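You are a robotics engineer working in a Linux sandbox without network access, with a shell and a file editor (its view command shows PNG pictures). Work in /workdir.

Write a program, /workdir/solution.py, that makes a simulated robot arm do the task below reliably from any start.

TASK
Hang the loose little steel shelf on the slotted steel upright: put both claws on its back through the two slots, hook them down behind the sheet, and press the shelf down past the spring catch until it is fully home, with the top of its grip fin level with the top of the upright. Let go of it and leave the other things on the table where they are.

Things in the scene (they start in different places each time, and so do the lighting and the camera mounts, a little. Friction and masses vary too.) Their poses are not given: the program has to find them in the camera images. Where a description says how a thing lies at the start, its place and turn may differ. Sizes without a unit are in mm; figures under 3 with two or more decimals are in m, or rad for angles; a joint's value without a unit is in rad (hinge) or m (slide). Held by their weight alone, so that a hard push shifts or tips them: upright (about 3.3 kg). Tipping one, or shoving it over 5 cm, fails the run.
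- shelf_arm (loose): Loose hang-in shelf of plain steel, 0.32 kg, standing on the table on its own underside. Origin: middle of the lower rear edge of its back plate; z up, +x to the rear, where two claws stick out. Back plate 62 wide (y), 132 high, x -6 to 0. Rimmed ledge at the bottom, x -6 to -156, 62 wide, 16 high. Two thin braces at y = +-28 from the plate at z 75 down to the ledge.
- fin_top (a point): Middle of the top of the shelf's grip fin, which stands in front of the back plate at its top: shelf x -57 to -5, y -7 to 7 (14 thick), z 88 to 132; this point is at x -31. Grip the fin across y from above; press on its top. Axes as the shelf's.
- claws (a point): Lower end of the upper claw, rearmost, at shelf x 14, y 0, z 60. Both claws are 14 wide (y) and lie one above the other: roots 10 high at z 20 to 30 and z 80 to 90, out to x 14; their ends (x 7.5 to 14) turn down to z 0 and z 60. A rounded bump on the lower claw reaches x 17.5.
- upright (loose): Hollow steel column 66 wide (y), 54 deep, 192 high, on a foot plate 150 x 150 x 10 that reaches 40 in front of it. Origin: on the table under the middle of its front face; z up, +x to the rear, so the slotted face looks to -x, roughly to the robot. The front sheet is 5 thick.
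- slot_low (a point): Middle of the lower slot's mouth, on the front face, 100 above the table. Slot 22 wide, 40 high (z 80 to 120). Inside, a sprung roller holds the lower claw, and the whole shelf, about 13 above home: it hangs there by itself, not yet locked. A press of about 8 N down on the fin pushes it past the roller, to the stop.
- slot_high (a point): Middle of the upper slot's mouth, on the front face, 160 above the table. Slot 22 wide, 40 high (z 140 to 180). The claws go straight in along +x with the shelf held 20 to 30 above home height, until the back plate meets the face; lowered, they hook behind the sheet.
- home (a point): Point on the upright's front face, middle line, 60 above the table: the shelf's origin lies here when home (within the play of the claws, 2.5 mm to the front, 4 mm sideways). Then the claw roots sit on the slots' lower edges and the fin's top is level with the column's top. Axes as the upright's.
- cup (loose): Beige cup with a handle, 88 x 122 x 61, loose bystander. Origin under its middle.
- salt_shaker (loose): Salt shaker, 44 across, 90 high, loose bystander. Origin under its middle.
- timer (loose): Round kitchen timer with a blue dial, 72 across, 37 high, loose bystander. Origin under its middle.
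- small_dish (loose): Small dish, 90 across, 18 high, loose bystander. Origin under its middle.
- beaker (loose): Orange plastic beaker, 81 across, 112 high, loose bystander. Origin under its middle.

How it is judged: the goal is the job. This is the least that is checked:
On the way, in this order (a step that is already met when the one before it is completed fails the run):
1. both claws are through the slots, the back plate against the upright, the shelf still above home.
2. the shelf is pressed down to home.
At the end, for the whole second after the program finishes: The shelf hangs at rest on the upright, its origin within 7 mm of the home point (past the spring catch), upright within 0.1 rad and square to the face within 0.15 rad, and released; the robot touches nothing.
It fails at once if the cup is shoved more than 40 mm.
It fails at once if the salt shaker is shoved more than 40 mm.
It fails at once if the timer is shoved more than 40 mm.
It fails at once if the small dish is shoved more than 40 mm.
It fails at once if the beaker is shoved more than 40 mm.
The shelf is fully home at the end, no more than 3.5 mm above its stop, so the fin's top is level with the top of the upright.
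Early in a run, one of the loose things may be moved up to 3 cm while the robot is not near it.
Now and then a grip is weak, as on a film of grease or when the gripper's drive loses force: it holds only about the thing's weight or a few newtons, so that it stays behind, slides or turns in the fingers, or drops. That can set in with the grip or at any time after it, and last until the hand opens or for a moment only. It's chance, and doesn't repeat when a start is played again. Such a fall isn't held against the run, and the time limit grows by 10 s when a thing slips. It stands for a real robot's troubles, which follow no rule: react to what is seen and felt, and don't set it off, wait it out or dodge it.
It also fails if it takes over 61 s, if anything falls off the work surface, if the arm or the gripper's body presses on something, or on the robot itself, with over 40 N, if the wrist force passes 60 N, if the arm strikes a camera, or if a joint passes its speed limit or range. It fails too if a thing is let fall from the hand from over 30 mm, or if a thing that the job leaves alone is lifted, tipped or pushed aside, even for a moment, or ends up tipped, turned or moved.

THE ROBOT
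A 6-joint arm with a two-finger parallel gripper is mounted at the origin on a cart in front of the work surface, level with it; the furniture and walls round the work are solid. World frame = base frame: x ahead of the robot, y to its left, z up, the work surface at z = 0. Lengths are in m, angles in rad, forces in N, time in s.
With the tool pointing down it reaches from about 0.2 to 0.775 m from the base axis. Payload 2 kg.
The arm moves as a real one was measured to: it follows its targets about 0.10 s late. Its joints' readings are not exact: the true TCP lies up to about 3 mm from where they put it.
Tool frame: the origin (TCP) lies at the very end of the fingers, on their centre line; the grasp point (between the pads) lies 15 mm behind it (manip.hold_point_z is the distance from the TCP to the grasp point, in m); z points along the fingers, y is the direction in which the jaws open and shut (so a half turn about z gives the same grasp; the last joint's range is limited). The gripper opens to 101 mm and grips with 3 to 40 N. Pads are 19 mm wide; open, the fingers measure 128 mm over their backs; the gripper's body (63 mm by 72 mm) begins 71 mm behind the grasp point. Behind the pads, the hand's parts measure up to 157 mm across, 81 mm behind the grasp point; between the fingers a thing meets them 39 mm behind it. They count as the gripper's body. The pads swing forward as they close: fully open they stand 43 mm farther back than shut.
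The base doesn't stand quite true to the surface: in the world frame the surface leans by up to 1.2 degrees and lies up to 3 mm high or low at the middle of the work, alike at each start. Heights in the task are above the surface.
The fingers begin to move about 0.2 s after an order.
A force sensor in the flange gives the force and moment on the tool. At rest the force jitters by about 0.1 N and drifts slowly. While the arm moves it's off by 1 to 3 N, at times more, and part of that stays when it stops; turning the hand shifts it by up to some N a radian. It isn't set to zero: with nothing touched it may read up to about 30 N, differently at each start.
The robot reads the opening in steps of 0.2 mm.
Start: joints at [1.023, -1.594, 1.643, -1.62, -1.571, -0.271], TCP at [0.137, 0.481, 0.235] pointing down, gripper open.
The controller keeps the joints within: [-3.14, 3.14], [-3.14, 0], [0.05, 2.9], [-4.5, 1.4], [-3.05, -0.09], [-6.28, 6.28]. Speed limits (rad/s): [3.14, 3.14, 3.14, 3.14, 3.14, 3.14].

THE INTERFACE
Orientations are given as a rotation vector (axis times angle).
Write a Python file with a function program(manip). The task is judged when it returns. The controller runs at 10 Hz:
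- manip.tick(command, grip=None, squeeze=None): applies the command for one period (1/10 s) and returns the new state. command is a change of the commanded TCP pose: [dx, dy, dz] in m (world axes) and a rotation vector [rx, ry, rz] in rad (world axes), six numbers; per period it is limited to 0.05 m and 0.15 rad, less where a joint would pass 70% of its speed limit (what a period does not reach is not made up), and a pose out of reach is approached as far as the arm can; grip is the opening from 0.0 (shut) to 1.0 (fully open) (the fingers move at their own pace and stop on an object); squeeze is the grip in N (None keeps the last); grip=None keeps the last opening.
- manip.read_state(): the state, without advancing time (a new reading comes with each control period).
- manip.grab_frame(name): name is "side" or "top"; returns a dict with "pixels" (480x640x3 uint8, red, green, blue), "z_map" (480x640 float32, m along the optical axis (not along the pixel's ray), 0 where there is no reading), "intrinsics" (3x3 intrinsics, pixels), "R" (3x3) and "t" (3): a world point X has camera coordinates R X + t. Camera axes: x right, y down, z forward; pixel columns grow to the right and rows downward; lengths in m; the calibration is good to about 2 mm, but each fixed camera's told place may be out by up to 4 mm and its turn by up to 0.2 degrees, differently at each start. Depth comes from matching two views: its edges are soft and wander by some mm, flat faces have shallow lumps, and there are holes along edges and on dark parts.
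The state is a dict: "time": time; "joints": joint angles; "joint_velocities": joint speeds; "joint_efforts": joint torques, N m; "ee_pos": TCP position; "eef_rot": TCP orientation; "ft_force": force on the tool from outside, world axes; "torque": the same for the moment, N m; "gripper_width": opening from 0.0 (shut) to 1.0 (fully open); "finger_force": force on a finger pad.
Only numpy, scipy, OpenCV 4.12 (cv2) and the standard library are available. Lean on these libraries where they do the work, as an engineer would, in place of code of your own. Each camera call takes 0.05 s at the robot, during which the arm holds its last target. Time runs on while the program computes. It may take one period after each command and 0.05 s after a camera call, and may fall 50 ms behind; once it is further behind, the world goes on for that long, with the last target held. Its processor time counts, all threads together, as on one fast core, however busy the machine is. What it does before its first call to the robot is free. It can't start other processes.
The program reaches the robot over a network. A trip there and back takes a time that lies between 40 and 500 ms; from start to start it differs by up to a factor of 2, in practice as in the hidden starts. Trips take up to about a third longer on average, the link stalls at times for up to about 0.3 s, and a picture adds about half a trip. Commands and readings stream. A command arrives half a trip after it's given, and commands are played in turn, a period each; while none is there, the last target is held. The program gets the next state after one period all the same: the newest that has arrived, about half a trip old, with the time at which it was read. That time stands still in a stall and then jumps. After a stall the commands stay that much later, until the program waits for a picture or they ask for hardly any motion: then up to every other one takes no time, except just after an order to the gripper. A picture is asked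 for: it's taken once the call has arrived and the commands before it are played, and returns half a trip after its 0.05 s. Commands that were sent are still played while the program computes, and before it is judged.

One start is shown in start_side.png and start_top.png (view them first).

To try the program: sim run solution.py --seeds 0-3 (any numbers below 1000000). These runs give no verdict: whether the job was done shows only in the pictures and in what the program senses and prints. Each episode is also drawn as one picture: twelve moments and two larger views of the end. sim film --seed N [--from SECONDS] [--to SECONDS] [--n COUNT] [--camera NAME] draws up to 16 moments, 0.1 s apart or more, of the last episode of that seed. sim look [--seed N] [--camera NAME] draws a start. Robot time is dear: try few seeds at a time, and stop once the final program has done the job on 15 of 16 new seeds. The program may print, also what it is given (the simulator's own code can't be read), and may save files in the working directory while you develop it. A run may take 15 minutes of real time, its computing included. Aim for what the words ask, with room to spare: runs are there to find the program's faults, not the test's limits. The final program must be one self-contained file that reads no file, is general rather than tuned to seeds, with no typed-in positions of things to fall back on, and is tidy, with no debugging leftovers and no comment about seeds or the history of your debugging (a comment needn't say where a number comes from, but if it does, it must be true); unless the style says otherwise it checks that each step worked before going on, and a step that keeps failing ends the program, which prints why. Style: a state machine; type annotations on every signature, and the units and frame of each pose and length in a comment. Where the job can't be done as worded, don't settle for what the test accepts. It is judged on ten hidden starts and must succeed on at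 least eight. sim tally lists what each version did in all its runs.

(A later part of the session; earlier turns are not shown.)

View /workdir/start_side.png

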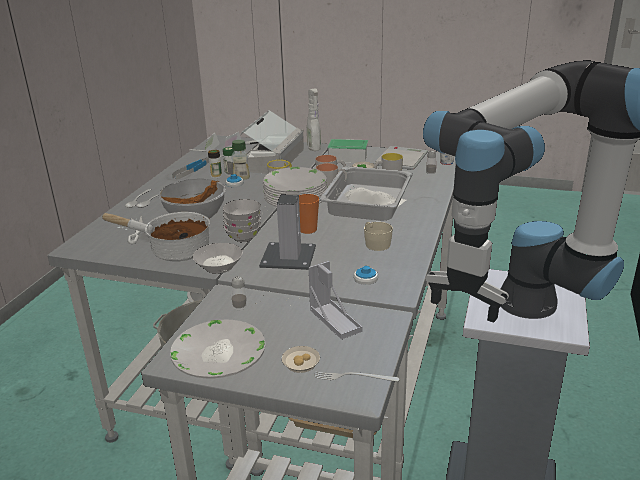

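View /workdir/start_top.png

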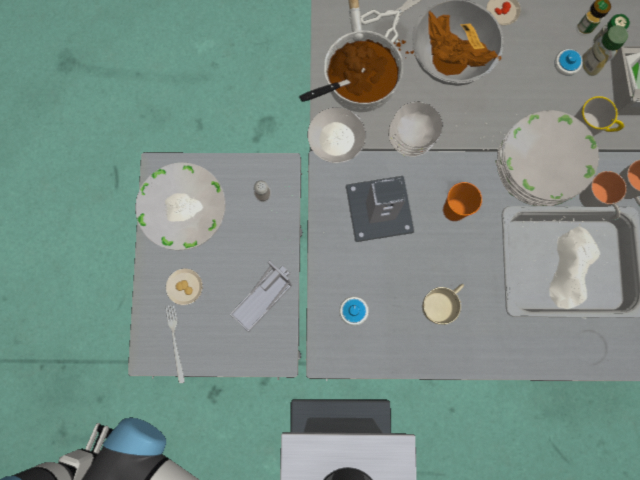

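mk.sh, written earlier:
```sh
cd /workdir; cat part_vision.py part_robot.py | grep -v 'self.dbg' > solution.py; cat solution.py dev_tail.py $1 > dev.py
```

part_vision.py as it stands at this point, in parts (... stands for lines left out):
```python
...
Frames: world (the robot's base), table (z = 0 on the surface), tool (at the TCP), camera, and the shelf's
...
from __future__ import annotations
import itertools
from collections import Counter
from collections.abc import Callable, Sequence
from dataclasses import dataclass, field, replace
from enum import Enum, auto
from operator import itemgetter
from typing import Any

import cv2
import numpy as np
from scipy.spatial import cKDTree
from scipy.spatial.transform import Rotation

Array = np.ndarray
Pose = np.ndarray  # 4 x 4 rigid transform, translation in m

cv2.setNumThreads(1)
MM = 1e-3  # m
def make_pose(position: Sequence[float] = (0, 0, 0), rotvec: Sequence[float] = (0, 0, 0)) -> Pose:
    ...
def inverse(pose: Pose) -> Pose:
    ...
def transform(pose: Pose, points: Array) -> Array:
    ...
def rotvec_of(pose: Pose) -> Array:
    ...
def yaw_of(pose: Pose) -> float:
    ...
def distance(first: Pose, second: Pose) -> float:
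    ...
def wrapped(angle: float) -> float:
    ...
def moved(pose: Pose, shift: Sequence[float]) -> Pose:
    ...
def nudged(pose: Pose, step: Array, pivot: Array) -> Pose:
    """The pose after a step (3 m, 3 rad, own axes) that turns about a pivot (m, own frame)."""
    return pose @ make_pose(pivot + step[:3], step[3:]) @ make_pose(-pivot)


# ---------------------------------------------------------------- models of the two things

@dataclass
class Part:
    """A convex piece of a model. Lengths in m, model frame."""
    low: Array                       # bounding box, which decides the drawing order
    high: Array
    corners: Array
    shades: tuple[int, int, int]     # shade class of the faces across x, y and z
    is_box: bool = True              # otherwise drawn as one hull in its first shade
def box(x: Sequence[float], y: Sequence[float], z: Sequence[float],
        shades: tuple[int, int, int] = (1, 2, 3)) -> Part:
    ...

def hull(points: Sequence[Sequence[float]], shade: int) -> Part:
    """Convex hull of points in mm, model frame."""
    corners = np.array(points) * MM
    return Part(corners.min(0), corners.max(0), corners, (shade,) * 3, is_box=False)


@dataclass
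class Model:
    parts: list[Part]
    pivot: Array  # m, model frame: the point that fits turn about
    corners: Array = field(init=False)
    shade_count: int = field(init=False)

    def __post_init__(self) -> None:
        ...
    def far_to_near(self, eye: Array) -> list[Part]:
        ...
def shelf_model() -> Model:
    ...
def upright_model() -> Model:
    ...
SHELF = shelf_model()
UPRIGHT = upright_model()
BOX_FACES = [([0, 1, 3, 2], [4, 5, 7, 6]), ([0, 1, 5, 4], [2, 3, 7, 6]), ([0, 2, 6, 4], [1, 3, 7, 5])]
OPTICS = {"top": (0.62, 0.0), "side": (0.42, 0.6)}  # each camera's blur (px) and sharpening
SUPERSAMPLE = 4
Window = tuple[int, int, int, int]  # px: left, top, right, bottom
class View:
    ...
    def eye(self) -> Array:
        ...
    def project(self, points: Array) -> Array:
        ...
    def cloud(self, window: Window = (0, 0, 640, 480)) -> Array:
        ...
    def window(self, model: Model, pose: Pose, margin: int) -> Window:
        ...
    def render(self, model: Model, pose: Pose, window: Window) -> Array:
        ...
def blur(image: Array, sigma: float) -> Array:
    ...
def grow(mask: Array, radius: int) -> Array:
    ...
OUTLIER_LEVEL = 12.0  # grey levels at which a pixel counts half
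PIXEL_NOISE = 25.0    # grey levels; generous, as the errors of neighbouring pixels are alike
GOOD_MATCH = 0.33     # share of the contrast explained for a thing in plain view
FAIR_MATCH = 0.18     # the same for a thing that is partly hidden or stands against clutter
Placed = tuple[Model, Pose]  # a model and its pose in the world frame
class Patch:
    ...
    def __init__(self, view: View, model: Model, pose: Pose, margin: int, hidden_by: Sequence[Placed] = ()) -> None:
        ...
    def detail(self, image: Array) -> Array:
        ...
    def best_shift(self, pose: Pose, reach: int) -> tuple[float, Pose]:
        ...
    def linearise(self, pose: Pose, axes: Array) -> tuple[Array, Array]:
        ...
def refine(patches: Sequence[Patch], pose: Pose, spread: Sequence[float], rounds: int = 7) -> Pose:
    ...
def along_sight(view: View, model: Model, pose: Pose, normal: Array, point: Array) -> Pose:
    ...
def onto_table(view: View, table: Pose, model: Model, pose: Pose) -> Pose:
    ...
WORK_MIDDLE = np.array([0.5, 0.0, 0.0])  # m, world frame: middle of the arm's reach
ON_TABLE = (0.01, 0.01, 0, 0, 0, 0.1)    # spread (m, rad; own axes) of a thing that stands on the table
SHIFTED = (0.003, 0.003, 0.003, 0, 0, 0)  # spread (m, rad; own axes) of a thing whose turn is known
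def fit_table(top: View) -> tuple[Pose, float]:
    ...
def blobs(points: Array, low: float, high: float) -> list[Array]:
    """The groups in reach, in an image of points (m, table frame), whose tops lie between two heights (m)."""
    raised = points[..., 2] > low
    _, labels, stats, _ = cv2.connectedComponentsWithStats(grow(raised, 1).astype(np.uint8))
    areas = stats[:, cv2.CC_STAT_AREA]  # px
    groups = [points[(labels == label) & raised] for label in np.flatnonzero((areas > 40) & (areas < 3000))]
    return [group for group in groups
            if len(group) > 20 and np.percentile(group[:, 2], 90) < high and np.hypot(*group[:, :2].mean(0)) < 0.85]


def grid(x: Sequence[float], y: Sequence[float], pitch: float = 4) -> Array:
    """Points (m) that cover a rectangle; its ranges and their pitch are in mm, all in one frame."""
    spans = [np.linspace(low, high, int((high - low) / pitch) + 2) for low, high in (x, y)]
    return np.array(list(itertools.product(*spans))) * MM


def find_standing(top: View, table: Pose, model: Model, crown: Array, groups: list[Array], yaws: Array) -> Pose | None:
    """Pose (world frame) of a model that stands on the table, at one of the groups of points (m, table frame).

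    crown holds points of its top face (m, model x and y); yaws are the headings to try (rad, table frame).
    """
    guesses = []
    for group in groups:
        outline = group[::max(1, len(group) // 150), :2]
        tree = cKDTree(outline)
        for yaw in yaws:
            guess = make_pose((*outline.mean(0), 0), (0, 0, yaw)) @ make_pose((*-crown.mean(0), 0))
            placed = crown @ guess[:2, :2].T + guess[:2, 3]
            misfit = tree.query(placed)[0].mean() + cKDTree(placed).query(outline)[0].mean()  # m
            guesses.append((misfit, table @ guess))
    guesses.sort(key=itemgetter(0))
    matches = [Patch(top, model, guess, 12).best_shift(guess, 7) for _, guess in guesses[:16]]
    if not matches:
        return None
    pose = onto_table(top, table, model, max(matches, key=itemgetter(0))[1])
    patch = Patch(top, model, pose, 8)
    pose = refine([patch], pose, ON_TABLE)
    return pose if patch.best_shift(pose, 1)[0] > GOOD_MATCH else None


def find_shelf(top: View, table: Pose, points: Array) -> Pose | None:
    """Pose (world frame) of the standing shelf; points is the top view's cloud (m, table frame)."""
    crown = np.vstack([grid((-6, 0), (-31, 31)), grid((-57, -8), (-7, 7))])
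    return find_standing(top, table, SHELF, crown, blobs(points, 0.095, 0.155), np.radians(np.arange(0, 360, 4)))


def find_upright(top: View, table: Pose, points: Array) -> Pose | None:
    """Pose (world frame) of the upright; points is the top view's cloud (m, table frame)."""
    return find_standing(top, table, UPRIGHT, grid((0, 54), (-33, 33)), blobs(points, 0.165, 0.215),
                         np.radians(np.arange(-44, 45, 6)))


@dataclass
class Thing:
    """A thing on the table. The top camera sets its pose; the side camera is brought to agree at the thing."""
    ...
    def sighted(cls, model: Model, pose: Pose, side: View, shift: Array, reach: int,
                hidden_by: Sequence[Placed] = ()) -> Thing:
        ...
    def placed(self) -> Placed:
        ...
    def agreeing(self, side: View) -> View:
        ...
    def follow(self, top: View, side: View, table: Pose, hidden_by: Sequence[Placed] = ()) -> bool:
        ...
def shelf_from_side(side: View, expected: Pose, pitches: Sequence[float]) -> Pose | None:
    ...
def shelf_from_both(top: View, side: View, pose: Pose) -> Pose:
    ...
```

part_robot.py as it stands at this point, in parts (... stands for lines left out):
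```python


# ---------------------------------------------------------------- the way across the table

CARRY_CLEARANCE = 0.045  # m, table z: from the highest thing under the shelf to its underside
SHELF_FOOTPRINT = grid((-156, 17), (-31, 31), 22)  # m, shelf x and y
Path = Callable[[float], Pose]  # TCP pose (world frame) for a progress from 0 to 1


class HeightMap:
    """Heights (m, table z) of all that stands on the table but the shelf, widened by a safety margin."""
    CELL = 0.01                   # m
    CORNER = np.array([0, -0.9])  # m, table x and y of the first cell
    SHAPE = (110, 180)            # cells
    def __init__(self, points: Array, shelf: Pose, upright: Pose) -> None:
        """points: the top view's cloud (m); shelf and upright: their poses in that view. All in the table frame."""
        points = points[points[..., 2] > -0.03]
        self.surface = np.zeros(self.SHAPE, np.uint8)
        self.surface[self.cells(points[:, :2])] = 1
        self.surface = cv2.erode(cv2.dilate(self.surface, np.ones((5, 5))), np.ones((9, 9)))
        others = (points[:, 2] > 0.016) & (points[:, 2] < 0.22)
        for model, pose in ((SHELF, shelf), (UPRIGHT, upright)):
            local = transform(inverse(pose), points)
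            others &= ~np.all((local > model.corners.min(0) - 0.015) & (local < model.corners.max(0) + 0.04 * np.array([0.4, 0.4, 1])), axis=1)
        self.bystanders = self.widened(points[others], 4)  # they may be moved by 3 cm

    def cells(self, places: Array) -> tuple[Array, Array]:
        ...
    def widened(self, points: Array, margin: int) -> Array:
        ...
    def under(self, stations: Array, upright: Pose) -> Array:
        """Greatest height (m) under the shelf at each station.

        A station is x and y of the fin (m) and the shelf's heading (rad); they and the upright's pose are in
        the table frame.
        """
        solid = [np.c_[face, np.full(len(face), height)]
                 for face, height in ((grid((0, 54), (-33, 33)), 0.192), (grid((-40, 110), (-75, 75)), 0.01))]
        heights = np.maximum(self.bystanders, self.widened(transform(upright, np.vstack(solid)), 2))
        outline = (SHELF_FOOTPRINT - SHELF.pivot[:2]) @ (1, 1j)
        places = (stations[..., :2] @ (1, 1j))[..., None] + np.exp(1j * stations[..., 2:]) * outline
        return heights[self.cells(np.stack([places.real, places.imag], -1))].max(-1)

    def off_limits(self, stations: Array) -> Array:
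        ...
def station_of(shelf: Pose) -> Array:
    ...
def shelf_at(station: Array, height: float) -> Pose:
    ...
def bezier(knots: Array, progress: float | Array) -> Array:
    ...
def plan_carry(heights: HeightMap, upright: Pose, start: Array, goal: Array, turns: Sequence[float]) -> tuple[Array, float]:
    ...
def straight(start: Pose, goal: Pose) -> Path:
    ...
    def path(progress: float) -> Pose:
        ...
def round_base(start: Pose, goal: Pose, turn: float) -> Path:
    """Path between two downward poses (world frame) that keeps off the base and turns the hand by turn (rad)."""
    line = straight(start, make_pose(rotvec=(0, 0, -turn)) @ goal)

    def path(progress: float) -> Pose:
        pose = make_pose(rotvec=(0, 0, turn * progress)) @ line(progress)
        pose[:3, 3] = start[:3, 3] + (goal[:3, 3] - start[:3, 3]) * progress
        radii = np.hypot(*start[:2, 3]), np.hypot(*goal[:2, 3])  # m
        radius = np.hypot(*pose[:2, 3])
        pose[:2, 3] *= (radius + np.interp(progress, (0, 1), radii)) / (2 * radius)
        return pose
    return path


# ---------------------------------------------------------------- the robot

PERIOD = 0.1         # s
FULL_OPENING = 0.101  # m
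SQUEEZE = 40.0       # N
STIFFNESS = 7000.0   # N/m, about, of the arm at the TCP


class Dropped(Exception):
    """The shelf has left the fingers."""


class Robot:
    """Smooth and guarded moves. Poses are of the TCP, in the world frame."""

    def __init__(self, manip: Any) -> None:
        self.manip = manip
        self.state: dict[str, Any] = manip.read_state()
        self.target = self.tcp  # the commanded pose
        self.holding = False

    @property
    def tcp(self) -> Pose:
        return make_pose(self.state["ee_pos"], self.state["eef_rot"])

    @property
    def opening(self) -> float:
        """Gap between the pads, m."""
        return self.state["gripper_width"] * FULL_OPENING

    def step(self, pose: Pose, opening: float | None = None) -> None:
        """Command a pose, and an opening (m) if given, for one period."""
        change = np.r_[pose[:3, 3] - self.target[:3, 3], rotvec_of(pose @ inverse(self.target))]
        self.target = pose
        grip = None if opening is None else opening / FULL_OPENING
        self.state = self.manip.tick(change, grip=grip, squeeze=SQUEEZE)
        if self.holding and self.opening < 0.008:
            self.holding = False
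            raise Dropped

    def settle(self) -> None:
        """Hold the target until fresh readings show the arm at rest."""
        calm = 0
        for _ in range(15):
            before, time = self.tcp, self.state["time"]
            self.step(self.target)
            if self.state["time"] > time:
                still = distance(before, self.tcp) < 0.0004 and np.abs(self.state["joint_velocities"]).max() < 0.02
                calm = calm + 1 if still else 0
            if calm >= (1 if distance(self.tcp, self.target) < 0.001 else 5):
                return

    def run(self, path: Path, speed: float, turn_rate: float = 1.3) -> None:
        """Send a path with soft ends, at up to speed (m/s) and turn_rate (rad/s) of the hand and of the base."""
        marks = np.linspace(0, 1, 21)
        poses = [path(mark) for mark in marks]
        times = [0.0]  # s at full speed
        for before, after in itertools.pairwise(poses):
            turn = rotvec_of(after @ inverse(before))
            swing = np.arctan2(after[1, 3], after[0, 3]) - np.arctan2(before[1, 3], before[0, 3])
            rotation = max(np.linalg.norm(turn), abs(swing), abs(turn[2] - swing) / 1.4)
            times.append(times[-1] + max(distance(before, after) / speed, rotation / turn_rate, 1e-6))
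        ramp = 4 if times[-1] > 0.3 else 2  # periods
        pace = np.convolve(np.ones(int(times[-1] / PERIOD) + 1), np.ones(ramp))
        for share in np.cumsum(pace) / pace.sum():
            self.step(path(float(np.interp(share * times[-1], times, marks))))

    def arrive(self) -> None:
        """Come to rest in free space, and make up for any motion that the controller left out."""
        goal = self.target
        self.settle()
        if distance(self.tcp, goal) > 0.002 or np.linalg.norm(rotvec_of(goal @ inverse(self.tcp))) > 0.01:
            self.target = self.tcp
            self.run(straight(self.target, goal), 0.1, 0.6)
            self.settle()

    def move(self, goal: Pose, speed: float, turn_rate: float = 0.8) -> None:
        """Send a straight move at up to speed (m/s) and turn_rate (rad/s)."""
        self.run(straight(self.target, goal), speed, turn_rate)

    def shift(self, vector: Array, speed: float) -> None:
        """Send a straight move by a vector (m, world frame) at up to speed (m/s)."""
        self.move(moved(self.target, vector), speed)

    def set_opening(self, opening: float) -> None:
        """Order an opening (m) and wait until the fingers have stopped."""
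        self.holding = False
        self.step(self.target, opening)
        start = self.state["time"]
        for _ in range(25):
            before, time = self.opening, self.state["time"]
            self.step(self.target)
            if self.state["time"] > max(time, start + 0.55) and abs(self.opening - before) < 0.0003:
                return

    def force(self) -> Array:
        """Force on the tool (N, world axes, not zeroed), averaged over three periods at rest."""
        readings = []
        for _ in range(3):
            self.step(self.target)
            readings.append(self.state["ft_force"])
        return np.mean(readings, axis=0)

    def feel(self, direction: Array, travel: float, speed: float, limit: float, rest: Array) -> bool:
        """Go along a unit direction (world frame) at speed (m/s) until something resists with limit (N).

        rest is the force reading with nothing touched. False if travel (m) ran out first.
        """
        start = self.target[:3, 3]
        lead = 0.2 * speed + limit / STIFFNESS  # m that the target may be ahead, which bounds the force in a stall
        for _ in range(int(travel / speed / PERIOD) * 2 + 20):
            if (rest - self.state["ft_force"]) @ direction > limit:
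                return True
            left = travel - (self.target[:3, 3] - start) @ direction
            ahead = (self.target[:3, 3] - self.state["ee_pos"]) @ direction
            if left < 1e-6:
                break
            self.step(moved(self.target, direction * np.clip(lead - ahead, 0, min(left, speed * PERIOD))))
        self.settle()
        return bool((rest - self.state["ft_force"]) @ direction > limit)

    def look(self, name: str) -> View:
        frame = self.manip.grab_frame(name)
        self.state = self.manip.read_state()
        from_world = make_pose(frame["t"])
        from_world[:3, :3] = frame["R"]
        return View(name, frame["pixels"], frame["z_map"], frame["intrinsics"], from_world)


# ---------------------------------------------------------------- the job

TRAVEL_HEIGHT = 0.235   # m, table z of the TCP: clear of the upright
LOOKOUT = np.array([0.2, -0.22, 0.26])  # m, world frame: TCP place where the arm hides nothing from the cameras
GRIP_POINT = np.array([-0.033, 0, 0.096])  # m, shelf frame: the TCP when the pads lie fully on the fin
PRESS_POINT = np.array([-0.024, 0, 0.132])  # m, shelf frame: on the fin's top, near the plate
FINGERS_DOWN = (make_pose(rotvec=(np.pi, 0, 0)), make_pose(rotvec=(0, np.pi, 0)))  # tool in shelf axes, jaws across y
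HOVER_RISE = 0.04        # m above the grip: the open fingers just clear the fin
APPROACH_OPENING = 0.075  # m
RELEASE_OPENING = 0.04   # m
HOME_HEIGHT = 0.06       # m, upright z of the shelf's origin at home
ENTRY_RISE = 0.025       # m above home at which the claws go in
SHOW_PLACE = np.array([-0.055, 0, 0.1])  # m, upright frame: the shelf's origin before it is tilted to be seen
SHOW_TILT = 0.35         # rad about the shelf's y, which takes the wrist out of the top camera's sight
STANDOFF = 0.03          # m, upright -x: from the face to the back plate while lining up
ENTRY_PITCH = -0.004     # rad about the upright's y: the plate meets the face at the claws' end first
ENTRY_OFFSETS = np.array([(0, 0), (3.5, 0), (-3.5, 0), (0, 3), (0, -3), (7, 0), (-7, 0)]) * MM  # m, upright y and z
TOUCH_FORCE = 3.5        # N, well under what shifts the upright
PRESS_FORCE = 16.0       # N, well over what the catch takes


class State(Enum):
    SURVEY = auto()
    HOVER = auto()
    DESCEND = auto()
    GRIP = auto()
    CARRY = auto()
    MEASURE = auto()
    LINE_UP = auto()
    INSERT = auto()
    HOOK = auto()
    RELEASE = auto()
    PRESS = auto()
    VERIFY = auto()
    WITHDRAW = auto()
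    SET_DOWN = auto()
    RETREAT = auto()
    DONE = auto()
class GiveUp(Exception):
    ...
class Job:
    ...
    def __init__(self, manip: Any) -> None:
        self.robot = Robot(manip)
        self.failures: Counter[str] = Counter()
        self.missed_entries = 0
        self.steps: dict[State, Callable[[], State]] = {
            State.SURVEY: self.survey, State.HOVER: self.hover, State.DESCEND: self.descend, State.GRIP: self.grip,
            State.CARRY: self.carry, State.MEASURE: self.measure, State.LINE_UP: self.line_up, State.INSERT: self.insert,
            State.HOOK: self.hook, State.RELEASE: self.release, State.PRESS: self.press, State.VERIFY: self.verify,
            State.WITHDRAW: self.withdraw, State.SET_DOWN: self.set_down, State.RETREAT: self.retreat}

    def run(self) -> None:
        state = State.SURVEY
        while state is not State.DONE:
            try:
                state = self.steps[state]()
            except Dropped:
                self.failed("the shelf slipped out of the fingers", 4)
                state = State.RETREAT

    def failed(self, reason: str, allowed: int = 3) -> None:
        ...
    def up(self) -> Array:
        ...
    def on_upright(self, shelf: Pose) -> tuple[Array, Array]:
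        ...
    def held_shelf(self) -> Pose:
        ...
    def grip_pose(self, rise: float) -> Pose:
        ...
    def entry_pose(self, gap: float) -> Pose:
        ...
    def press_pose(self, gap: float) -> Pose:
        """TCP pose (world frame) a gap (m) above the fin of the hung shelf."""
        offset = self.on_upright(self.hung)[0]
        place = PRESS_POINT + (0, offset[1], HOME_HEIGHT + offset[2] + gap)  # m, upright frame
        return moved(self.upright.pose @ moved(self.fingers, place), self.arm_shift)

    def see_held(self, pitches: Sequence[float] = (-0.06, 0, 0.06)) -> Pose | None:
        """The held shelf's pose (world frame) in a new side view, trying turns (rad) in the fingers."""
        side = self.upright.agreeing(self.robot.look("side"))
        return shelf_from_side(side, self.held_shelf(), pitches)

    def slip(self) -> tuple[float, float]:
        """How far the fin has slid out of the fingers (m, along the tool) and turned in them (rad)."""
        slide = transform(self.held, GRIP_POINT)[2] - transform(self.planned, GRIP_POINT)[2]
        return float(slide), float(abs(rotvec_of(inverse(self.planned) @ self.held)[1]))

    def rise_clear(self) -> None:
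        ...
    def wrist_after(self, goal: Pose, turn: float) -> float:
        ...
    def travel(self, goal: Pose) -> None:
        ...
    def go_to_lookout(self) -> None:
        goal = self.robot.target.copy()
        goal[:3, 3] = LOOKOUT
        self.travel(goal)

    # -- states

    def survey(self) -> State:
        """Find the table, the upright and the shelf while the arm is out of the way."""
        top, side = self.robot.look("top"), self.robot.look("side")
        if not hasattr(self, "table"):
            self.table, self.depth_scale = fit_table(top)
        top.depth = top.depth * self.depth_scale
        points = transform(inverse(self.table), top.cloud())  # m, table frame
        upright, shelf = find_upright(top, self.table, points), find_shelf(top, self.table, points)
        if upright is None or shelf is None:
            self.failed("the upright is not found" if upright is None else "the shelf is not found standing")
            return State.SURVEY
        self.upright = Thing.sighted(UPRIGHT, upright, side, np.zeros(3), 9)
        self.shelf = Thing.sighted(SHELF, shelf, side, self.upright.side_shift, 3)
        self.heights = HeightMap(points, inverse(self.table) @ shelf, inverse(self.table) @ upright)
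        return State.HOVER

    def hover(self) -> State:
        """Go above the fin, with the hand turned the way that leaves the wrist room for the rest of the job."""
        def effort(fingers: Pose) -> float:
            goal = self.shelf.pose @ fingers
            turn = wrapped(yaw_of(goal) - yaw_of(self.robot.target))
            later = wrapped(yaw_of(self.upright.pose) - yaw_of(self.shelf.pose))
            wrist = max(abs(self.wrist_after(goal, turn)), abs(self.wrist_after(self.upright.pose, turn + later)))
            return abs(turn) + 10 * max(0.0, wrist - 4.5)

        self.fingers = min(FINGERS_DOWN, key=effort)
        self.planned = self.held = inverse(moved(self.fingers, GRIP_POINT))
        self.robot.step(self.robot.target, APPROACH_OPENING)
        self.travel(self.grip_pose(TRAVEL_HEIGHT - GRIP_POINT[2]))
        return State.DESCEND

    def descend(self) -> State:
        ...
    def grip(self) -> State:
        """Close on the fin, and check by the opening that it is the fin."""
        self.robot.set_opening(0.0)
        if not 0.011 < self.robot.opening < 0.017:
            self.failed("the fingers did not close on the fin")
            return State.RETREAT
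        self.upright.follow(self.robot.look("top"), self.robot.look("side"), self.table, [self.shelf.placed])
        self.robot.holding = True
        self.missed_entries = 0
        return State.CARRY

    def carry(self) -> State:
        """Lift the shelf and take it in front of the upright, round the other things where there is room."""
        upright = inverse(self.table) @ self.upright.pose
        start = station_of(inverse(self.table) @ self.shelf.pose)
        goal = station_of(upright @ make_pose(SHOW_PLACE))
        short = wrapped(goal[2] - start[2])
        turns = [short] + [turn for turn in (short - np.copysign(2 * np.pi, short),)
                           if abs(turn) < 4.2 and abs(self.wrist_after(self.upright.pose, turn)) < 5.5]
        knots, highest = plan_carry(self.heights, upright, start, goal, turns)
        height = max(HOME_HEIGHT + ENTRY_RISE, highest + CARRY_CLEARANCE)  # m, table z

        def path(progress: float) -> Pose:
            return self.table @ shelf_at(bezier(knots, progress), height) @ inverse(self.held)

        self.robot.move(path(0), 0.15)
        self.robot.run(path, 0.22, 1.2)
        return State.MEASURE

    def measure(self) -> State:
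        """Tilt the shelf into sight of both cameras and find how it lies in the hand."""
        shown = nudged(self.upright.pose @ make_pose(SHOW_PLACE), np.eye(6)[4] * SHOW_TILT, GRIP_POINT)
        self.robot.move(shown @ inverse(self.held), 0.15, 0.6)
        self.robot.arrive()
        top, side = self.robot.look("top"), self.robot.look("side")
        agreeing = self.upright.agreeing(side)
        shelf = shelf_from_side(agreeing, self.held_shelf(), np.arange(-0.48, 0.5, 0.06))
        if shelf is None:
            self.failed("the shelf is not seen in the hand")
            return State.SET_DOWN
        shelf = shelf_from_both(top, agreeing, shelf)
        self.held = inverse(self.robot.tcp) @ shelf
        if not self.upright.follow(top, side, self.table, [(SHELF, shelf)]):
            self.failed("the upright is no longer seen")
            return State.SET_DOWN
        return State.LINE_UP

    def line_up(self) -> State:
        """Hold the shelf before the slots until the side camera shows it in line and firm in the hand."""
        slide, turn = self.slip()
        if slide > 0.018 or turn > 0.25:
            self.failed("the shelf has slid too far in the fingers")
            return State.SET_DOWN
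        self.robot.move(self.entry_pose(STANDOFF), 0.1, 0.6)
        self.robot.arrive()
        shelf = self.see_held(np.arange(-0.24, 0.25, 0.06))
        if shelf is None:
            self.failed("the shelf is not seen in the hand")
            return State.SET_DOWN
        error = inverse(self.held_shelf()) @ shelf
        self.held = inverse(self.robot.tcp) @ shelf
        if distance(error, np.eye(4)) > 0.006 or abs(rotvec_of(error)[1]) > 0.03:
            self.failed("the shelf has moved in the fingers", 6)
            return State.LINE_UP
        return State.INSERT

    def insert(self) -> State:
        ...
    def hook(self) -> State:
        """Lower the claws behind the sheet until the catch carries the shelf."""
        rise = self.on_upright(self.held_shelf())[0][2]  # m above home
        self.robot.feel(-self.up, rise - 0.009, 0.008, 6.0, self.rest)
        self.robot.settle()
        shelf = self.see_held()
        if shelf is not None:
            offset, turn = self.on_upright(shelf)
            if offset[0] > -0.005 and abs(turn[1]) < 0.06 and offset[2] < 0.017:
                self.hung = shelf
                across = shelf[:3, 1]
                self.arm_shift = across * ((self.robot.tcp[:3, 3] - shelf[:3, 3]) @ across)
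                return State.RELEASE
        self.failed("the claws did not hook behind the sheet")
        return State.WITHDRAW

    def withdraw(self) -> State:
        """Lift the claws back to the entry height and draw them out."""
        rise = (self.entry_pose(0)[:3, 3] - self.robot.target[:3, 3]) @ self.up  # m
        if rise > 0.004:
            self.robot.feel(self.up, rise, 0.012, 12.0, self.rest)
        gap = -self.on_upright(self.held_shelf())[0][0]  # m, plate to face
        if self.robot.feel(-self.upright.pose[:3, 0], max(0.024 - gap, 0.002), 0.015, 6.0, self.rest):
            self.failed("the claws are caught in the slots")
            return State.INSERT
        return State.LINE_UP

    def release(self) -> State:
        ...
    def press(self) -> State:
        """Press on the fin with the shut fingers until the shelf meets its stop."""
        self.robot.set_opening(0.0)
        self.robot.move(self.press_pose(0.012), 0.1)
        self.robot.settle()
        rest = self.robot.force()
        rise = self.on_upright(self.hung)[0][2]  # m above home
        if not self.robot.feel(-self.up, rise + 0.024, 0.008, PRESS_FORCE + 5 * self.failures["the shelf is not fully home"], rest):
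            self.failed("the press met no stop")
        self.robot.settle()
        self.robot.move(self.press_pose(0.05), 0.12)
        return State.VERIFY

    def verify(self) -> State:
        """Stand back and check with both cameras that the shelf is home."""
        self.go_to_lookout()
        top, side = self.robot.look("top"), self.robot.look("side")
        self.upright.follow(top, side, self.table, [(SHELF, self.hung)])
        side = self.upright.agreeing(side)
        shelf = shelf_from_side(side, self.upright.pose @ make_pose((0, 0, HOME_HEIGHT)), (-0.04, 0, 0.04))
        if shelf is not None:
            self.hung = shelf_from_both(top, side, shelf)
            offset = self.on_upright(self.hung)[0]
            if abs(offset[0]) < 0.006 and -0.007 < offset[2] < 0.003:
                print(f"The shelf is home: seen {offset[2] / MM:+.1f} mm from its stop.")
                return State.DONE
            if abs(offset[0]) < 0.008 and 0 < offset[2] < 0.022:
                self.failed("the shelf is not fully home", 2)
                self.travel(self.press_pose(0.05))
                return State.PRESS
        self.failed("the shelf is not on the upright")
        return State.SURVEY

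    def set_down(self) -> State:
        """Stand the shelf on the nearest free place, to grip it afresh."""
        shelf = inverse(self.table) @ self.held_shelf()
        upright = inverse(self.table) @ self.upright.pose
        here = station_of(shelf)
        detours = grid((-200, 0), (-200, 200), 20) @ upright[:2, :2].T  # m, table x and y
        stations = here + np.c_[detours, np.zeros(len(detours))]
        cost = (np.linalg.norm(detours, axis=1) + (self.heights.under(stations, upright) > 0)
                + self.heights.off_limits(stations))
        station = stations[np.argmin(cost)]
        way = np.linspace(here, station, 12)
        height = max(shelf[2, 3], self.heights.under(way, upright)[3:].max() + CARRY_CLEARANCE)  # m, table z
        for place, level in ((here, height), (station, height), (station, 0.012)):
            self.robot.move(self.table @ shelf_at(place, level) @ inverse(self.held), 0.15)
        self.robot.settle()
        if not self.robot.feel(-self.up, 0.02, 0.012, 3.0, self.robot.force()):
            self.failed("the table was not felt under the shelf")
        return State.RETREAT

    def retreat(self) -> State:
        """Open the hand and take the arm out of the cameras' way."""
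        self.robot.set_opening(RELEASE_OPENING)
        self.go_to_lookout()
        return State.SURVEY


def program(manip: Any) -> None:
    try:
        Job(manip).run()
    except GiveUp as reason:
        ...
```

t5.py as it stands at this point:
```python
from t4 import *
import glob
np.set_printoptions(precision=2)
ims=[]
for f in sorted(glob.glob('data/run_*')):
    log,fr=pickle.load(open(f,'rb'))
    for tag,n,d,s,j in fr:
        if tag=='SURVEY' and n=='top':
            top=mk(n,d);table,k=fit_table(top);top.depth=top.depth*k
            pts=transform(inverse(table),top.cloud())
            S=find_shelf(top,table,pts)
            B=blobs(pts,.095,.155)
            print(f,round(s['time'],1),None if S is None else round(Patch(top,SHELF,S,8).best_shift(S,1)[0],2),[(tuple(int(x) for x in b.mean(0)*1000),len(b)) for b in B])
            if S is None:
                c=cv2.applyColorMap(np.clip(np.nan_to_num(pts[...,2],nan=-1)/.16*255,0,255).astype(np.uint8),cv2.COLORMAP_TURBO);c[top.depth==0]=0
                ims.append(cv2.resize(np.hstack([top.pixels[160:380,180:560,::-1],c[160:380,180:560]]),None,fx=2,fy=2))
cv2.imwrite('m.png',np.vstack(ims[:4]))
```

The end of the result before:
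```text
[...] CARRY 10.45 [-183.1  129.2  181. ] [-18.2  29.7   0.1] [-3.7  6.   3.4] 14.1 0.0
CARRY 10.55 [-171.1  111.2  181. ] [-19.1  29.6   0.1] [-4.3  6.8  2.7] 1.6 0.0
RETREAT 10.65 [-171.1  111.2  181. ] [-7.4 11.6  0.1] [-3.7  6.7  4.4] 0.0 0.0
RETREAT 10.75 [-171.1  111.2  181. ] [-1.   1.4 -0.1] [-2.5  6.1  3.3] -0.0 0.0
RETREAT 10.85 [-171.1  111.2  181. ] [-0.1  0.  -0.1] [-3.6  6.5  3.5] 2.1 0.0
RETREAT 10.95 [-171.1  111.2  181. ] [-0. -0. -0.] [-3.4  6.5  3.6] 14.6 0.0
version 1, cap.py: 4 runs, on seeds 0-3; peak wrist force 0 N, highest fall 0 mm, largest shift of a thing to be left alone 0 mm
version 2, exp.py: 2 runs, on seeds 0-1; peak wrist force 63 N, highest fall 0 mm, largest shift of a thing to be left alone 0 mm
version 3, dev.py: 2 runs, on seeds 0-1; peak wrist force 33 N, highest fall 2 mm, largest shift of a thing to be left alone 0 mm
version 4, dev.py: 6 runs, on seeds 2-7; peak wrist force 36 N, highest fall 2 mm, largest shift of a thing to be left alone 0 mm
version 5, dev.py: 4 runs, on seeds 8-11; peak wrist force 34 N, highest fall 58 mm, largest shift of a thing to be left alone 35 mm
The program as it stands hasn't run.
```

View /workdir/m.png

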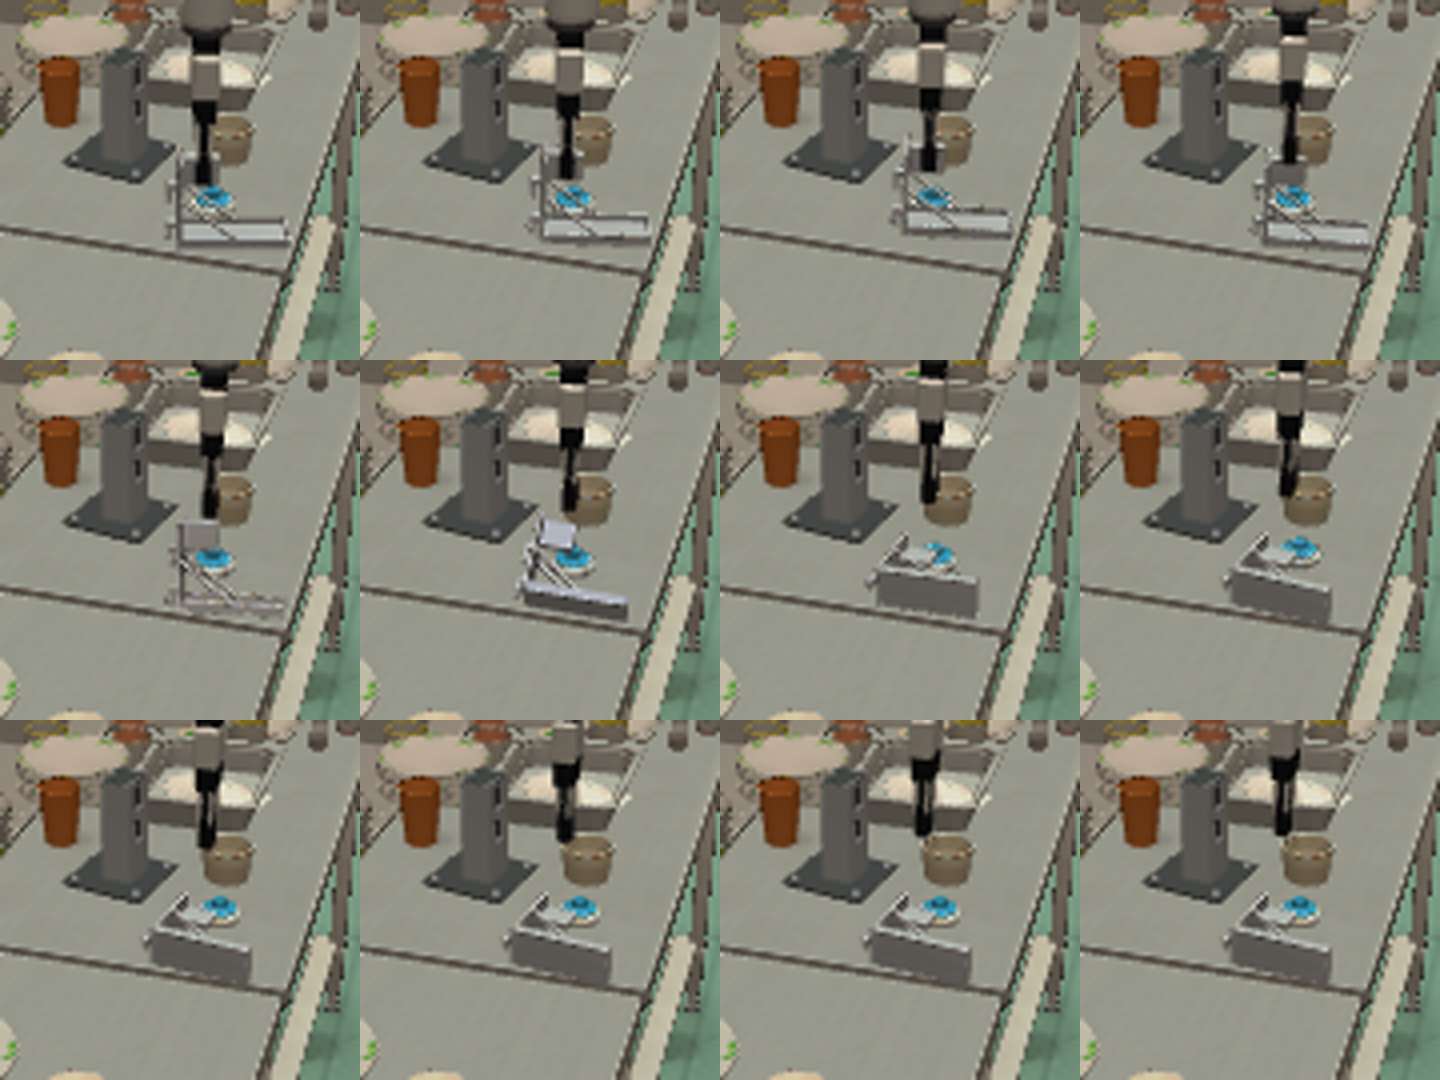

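```bash
cd /workdir; python3 - <<'E'
s=open('part_vision.py').read()
a=s.index('def find_standing');b=s.index('@dataclass\nclass Thing')
s=s[:a]+'''def find_standing(top: View, table: Pose, model: Model, crown: Array, groups: list[Array], yaws: Array) -> Pose | None:
    """Pose (world frame) of a model that stands on the table, at one of the groups of points (m, table frame).

    crown is the middle of its top (m, model frame); yaws are the headings to try (rad, table frame).
    """
    def match(guess: Pose, reach: int) -> tuple[float, Pose]:
        score, pose = Patch(top, model, guess, reach + 4).best_shift(guess, reach)
        return score, onto_table(top, table, model, pose)

    coarse = [match(table @ make_pose((*group[:, :2].mean(0), 0), (0, 0, yaw)) @ make_pose((*-crown[:2], 0)), 9)
              for group in groups for yaw in yaws]
    fine = [match(nudged(pose, np.eye(6)[5] * turn, model.corners.mean(0)), 4)
            for _, pose in sorted(coarse, key=itemgetter(0))[-4:] for turn in (-0.05, -0.025, 0, 0.025, 0.05)]
    if not fine:
        return None
    pose = max(fine, key=itemgetter(0))[1]
    pose = refine([Patch(top, model, pose, 8)], pose, ON_TABLE)
    return pose if match(pose, 1)[0] > GOOD_MATCH else None


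def find_upright(top: View, table: Pose, points: Array) -> Pose | None:
    """Pose (world frame) of the upright; points is the top view's cloud (m, table frame)."""
    return find_standing(top, table, UPRIGHT, UPRIGHT.pivot, blobs(points, 0.165, 0.215), np.arange(-0.75, 0.8, 0.125))


def find_shelf(top: View, table: Pose, points: Array, upright: Pose) -> Pose | None:
    """Pose of the standing shelf, given the upright's (world frame); points is the top view's cloud (m, table frame)."""
    local = transform(inverse(upright) @ table, points)  # m, upright frame
    column = (local[..., 0] > -0.01) & (local[..., 0] < 0.085) & (np.abs(local[..., 1]) < 0.06)
    groups = blobs(np.where(column[..., None], np.nan, points), 0.095, 0.16)
    return find_standing(top, table, SHELF, np.array([-0.018, 0, 0.132]), groups, np.arange(0, 2 * np.pi, 0.125))


'''+s[b:]
s=s.replace("from scipy.spatial import cKDTree\n","")
s=s.replace('''    return [group for group in groups
            if len(group) > 20 and np.percentile(group[:, 2], 90) < high and np.hypot(*group[:, :2].mean(0)) < 0.85]''','''    return [group for group in groups if len(group) > 20 and np.percentile(group[:, 2], 90) < high
            and 0.2 < np.hypot(*group[:, :2].mean(0)) < 0.8]''')
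s+='''

def sag_from_side(side: View, expected: Pose) -> float:
    """How far (m, world z) the shelf is seen below an expected pose (world frame); 0 if it is not made out."""
    match, pose = Patch(side, SHELF, expected, 20).best_shift(expected, 15)
    level_sight = (expected[:3, 3] - side.eye) * (1, 1, 0)
    pose = along_sight(side, SHELF, pose, level_sight, expected[:3, 3])
    return float(expected[2, 3] - pose[2, 3]) if match > FAIR_MATCH else 0.0
'''
open('part_vision.py','w').write(s)

s=open('part_robot.py').read()
def rep(a,b,new):
    global s
    i=s.index(a);j=s.index(b,i);s=s[:i]+new+s[j:]
rep("        for model, pose in ((SHELF, shelf)","        self.bystanders",'''        for model, pose in ((SHELF, shelf), (UPRIGHT, upright)):
            local = transform(inverse(pose), points)[:, :2]  # m, model x and y
            low, high = model.corners.min(0)[:2] - 0.015, model.corners.max(0)[:2] + 0.015
            others &= ~np.all((local > low) & (local < high), axis=1)
''')
s=s.replace('''class Robot:''','''class GripWeakened(Exception):
    """The force on the pads has sagged."""


class Robot:''')
s=s.replace('''        self.holding = False

    @property
    def tcp''','''        self.holding = False    # while set, a drop raises Dropped

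    @property
    def tcp''')
s=s.replace('''    def step(self, pose''','''    @property
    def grip_is_firm(self) -> bool:
        return bool(self.state["finger_force"] > SQUEEZE / 2)

    def step(self, pose''')
s=s.replace('''    def run(self, path: Path, speed: float, turn_rate: float = 1.3) -> None:
        """Send a path with soft ends, at up to speed (m/s) and turn_rate (rad/s) of the hand and of the base."""
''','''    def run(self, path: Path, speed: float, turn_rate: float = 1.3, watch_grip: bool = False) -> bool:
        """Send a path with soft ends, at up to speed (m/s) and turn_rate (rad/s) of the hand and of the base.

        With watch_grip it breaks off, and returns False, when the force on the pads sags.
        """
''')
s=s.replace('''times, marks))))
''','''times, marks))))
            if watch_grip and not self.grip_is_firm:
                return False
        return True
''')
s=s.replace('''class GripWeakened(Exception):
    """The force on the pads has sagged."""


''','')
rep("    def feel(","    def look(",'''    def feel(self, direction: Array, legs: Sequence[tuple[float, float]], limit: float, rest: Array) -> bool:
        """Go along a unit direction (world frame) until something resists with limit (N), and come to rest.

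        Each leg is a speed (m/s) and the travel (m) up to which it holds; rest is the force reading with
        nothing touched (N, world axes). False if the travel ran out first.
        """
        def resisted() -> bool:
            return bool((rest - self.state["ft_force"]) @ direction > limit)

        start = self.target[:3, 3]
        for speed, travel in legs:
            lead = 0.2 * speed + limit / STIFFNESS  # m that the target may be ahead: bounds the force in a stall
            for _ in range(int(2 * abs(travel) / speed / PERIOD) + 10):
                left = travel - (self.target[:3, 3] - start) @ direction
                if resisted():
                    self.settle()
                    return True
                if left < 1e-6:
                    break
                ahead = (self.target[:3, 3] - self.state["ee_pos"]) @ direction
                self.step(moved(self.target, direction * np.clip(lead - ahead, 0, min(left, speed * PERIOD))))
        self.settle()
        return resisted()

''')
s=s.replace("    CARRY = auto()","    LIFT = auto()\n    CHECK_GRIP = auto()\n    CARRY = auto()")
rep("        self.steps: dict","    def run(self) -> None",'''        self.steps: dict[State, Callable[[], State]] = {
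            State.SURVEY: self.survey, State.HOVER: self.hover, State.DESCEND: self.descend, State.GRIP: self.grip,
            State.LIFT: self.lift, State.CHECK_GRIP: self.check_grip, State.CARRY: self.carry,
            State.MEASURE: self.measure, State.LINE_UP: self.line_up, State.INSERT: self.insert,
            State.HOOK: self.hook, State.RELEASE: self.release, State.PRESS: self.press, State.VERIFY: self.verify,
            State.WITHDRAW: self.withdraw, State.SET_DOWN: self.set_down, State.RETREAT: self.retreat}

''')
s=s.replace('''4)
                state = State.RETREAT
''','''4)
                may_hang = state in (State.INSERT, State.HOOK, State.WITHDRAW)
                state = State.VERIFY if may_hang else State.RETREAT
''')
s=s.replace('''        self.missed_entries = 0
        self.steps''','''        self.missed_entries = 0
        self.surveyed = False
        self.steps''')
rep("    def survey(","    def hover(",'''    def survey(self) -> State:
        """Find the table, the upright and the shelf while the arm is out of the way."""
        top, side = self.robot.look("top"), self.robot.look("side")
        if not self.surveyed:
            self.table, self.depth_scale = fit_table(top)
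        top.depth = top.depth * self.depth_scale
        points = transform(inverse(self.table), top.cloud())  # m, table frame
        if not (self.surveyed and self.upright.follow(top, side, self.table)):
            upright = find_upright(top, self.table, points)
            if upright is None:
                self.failed("the upright is not found")
                return State.SURVEY
            self.upright = Thing.sighted(UPRIGHT, upright, side, np.zeros(3), 9)
            self.surveyed = True
        shelf = find_shelf(top, self.table, points, self.upright.pose)
        if shelf is None:
            self.failed("the shelf is not found standing")
            return State.SURVEY
        self.shelf = Thing.sighted(SHELF, shelf, side, self.upright.side_shift, 3)
        self.heights = HeightMap(points, inverse(self.table) @ shelf, inverse(self.table) @ self.upright.pose)
        return State.HOVER

''')
rep("        self.upright.follow(self.robot.look","        goal = station_of(upright",'''        self.robot.holding = True
        self.missed_entries = 0
        return State.LIFT

    def lift(self) -> State:
        """Lift the shelf straight up, and then away from the column if it stood close by."""
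        if not self.robot.run(straight(self.robot.target, self.grip_pose(CARRY_HEIGHT)), 0.15, watch_grip=True):
            return State.CHECK_GRIP
        upright = inverse(self.table) @ self.upright.pose
        station = station_of(inverse(self.table) @ self.shelf.pose)
        if self.heights.under(station, upright) >= COLUMN_HEIGHT - 0.01:
            away = np.r_[station[:2] - transform(upright, UPRIGHT.pivot)[:2], 0]  # m, table frame
            self.robot.shift(self.table[:3, :3] @ away * 0.04 / np.linalg.norm(away), 0.1)
        return State.CHECK_GRIP

    def check_grip(self) -> State:
        """Stand still, and check by the pads' force and by the side camera that the shelf is held firmly."""
        self.robot.settle()
        top, side = self.robot.look("top"), self.robot.look("side")
        sag = sag_from_side(self.shelf.agreeing(side), self.held_shelf())  # m
        if sag > 0.007:
            self.held = inverse(self.robot.tcp) @ moved(self.held_shelf(), -self.up * sag)
        self.upright.follow(top, side, self.table, [(SHELF, self.held_shelf())])
        if self.slip()[0] > MAX_SLIDE or not self.robot.grip_is_firm:
            self.failed("the grip is weak")
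            return State.SET_DOWN
        return State.CARRY

    def carry(self) -> State:
        """Take the shelf in front of the upright, round the other things where there is room."""
        upright = inverse(self.table) @ self.upright.pose
        start = station_of(inverse(self.table) @ self.held_shelf())
''')
s=s.replace("max(HOME_HEIGHT + ENTRY_RISE, highest","max(CARRY_HEIGHT, highest")
s=s.replace('''        self.robot.move(path(0), 0.15)
        self.robot.run(path, 0.22, 1.2)
        return State.MEASURE
''','''        if distance(self.robot.target, path(0)) > 0.002:
            self.robot.move(path(0), 0.15)
        if not self.robot.run(path, CARRY_SPEED, 1.1, watch_grip=True):
            self.failed("the force on the pads has sagged")
            return State.CHECK_GRIP
        return State.MEASURE
''')
s=s.replace('''        if not self.upright.follow(top, side, self.table, [(SHELF, shelf)]):''','''        across = shelf[:3, 1]
        self.arm_shift = across * ((self.robot.tcp[:3, 3] - shelf[:3, 3]) @ across)
        if not self.upright.follow(top, side, self.table, [(SHELF, shelf)]):''')
s=s.replace('''                across = shelf[:3, 1]
                self.arm_shift = across * ((self.robot.tcp[:3, 3] - shelf[:3, 3]) @ across)
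''','')
s=s.replace("slide > 0.018 or turn > 0.25","slide > MAX_SLIDE or turn > MAX_TURN")
rep("        error = inverse(self.held_shelf()) @ shelf","    def hook(",'''        if self.note_held(shelf):
            self.failed("the shelf has moved in the fingers", 6)
            return State.LINE_UP
        return State.INSERT

    def insert(self) -> State:
        """Slide the claws through the slots until the back plate touches the face."""
        inward = self.upright.pose[:3, 0]
        self.robot.move(self.entry_pose(0.021), 0.05)
        self.robot.settle()
        self.rest = self.robot.force()
        # Slowly where the claws would meet the face if they missed, and again where the plate meets it.
        self.robot.feel(inward, ((0.012, 0.009), (0.025, 0.018), (0.006, 0.026)), TOUCH_FORCE, self.rest)
        push = (self.rest - self.robot.state["ft_force"]) @ inward  # N
        self.robot.shift(-inward * max(0.0, push - 1.5) / STIFFNESS, 0.01)
        shelf = self.see_held()
        slipped = shelf is None or self.note_held(shelf)
        if shelf is not None:
            offset, turn = self.on_upright(shelf)
            if offset[0] > -0.004 and abs(turn[1]) < 0.04 and offset[2] > 0.008:
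                return State.HOOK
        self.failed("the claws did not go into the slots", len(ENTRY_OFFSETS) - 1)
        self.missed_entries += not slipped
        return State.WITHDRAW

''')
s=s.replace('''    def slip(self)''','''    def note_held(self, shelf: Pose) -> bool:
        """Take over a seen pose (world frame) of the held shelf. True if it has moved in the fingers."""
        change = inverse(self.held_shelf()) @ shelf
        self.held = inverse(self.robot.tcp) @ shelf
        return distance(change, np.eye(4)) > 0.006 or abs(rotvec_of(change)[1]) > 0.03

    def slip(self)''')
s=s.replace('''        self.robot.feel(-self.up, rise - 0.009, 0.008, 6.0, self.rest)
        self.robot.settle()
        shelf = self.see_held()
        if shelf is not None:
''','''        self.robot.feel(-self.up, ((0.01, rise - 0.009),), 6.0, self.rest)
        shelf = self.see_held()
        if shelf is not None:
            self.note_held(shelf)
''')
s=s.replace("self.robot.feel(self.up, rise, 0.012, 12.0, self.rest)","self.robot.feel(self.up, ((0.012, rise),), 12.0, self.rest)")
s=s.replace("max(0.024 - gap, 0.002), 0.015, 6.0","((0.015, 0.024 - gap),), 6.0")
rep("        if not self.robot.feel(-self.up, rise + 0.024","        self.robot.move(self.press_pose(0.05)",'''        if not self.robot.feel(-self.up, ((0.015, rise + 0.003), (0.007, rise + 0.022)), PRESS_FORCE, rest):
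            self.failed("the press met no stop")
''')
s=s.replace("self.robot.feel(-self.up, 0.02, 0.012, 3.0, self.robot.force())","self.robot.feel(-self.up, ((0.014, 0.03),), 2.5, self.robot.force())")
s=s.replace("(station, 0.012)):\n            self.robot.move(self.table @ shelf_at(place, level) @ inverse(self.held), 0.15)","(station, 0.014)):\n            goal = self.table @ shelf_at(place, level) @ inverse(self.held)\n            if not np.allclose(goal, self.robot.target, atol=0.004):\n                self.robot.move(goal, CARRY_SPEED)")
rep("        self.go_to_lookout()\n        top, side","            offset = self.on_upright(self.hung)[0]\n            if abs(offset[0]) < 0.006",'''        self.go_to_lookout()
        top, side = self.robot.look("top"), self.robot.look("side")
        home = make_pose((0, 0, HOME_HEIGHT))  # upright frame
        self.upright.follow(top, side, self.table, [(SHELF, self.upright.pose @ home)])
        side = self.upright.agreeing(side)
        shelf = shelf_from_side(side, self.upright.pose @ home, (-0.04, 0, 0.04))
        if shelf is not None:
            self.hung = shelf_from_both(top, side, shelf)
''')
s=s.replace("CARRY_CLEARANCE =","COLUMN_HEIGHT = 0.192    # m, upright z\nCARRY_CLEARANCE =").replace("(-33, 33)), 0.192)","(-33, 33)), COLUMN_HEIGHT)")
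s=s.replace("SHOW_PLACE =","""CARRY_HEIGHT = 0.085     # m, table z of the shelf's underside at the least: depth reads thin rims too low
CARRY_SPEED = 0.14       # m/s: a shelf that drops at speed topples
MAX_SLIDE = 0.016        # m along the tool that the fin may slide before it is gripped afresh
MAX_TURN = 0.22          # rad that it may turn in the fingers
SHOW_PLACE =""",1)
s=s.replace("grid((-200, 0), (-200, 200), 20) @ upright[:2, :2].T  # m, table x and y","np.vstack([(0, 0), grid((-200, 200), (-200, 200), 20)])  # m, table x and y")
rep("        stations = here + np.c_","        for place, level",'''        ways = here + np.linspace(0, 1, 8)[:, None, None] * np.c_[detours, np.zeros(len(detours))]
        under = self.heights.under(ways, upright)  # m, table z
        best = np.argmin(np.linalg.norm(detours, axis=1) + (under[-1] > 0) + self.heights.off_limits(ways[-1])
                         + 10 * np.maximum(under[2:].max(0) - 0.05, 0))
        station, highest = ways[-1, best], under[2:, best].max()
        height = max(shelf[2, 3], 0.014 if best == 0 else max(CARRY_HEIGHT, highest + CARRY_CLEARANCE))  # m, table z
''')
open('part_robot.py','w').write(s)
E
sh mk.sh; sed -i 's/S=find_shelf(top,table,pts)/t0=_t.process_time();U=find_upright(top,table,pts);S=find_shelf(top,table,pts,U);print(round(_t.process_time()-t0,2),round(Patch(top,UPRIGHT,U,8).best_shift(U,1)[0],2),end=" ")/; s/^import glob/import glob,time as _t/' t5.py; OMP_NUM_THREADS=1 python3 t5.py
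```

```text
0.55 0.71 data/run_7821460.pkl 0.1 0.63 [((348, -289, 113), 162)]
0.59 0.66 data/run_7821466.pkl 0.1 0.57 [((557, -158, 110), 157)]
0.6 0.66 data/run_7821466.pkl 9.5 0.59 [((571, -157, 109), 178)]
0.53 0.7 data/run_8000889.pkl 0.1 0.57 [((459, -149, 107), 126)]
0.53 0.64 data/run_8001397.pkl 0.1 0.58 [((476, -234, 113), 195)]
0.53 0.66 data/run_8002281.pkl 0.1 0.61 [((553, -221, 109), 173)]
0.51 0.7 data/run_8002551.pkl 0.1 0.65 [((486, -238, 110), 200)]
0.46 0.66 data/run_8041016.pkl 0.1 0.54 [((431, 201, 109), 98)]
0.48 0.65 data/run_8041300.pkl 0.1 0.52 [((492, 220, 110), 115)]
0.46 0.67 data/run_8106356.pkl 0.1 0.52 [((434, 189, 109), 118)]
0.47 0.66 data/run_8106356.pkl 19.6 0.5 [((528, 80, 108), 107)]
0.51 0.66 data/run_8107244.pkl 0.1 0.62 [((434, 296, 112), 117)]
0.49 0.66 data/run_8107244.pkl 19.4 0.54 [((381, -167, 109), 148)]
0.51 0.7 data/run_8108516.pkl 0.1 0.56 [((528, 279, 113), 103)]
0.5 0.7 data/run_8108516.pkl 0.7 0.55 [((526, 271, 110), 186)]
0.19 0.7 data/run_8108516.pkl 13.4 None []
0.18 0.7 data/run_8108516.pkl 13.9 None []
0.19 0.71 data/run_8108516.pkl 14.3 None []
0.45 0.63 data/run_8108798.pkl 0.1 0.68 [((341, -396, 110), 189)]
0.48 0.63 data/run_8108798.pkl 0.6 0.68 [((338, -393, 109), 174)]
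```

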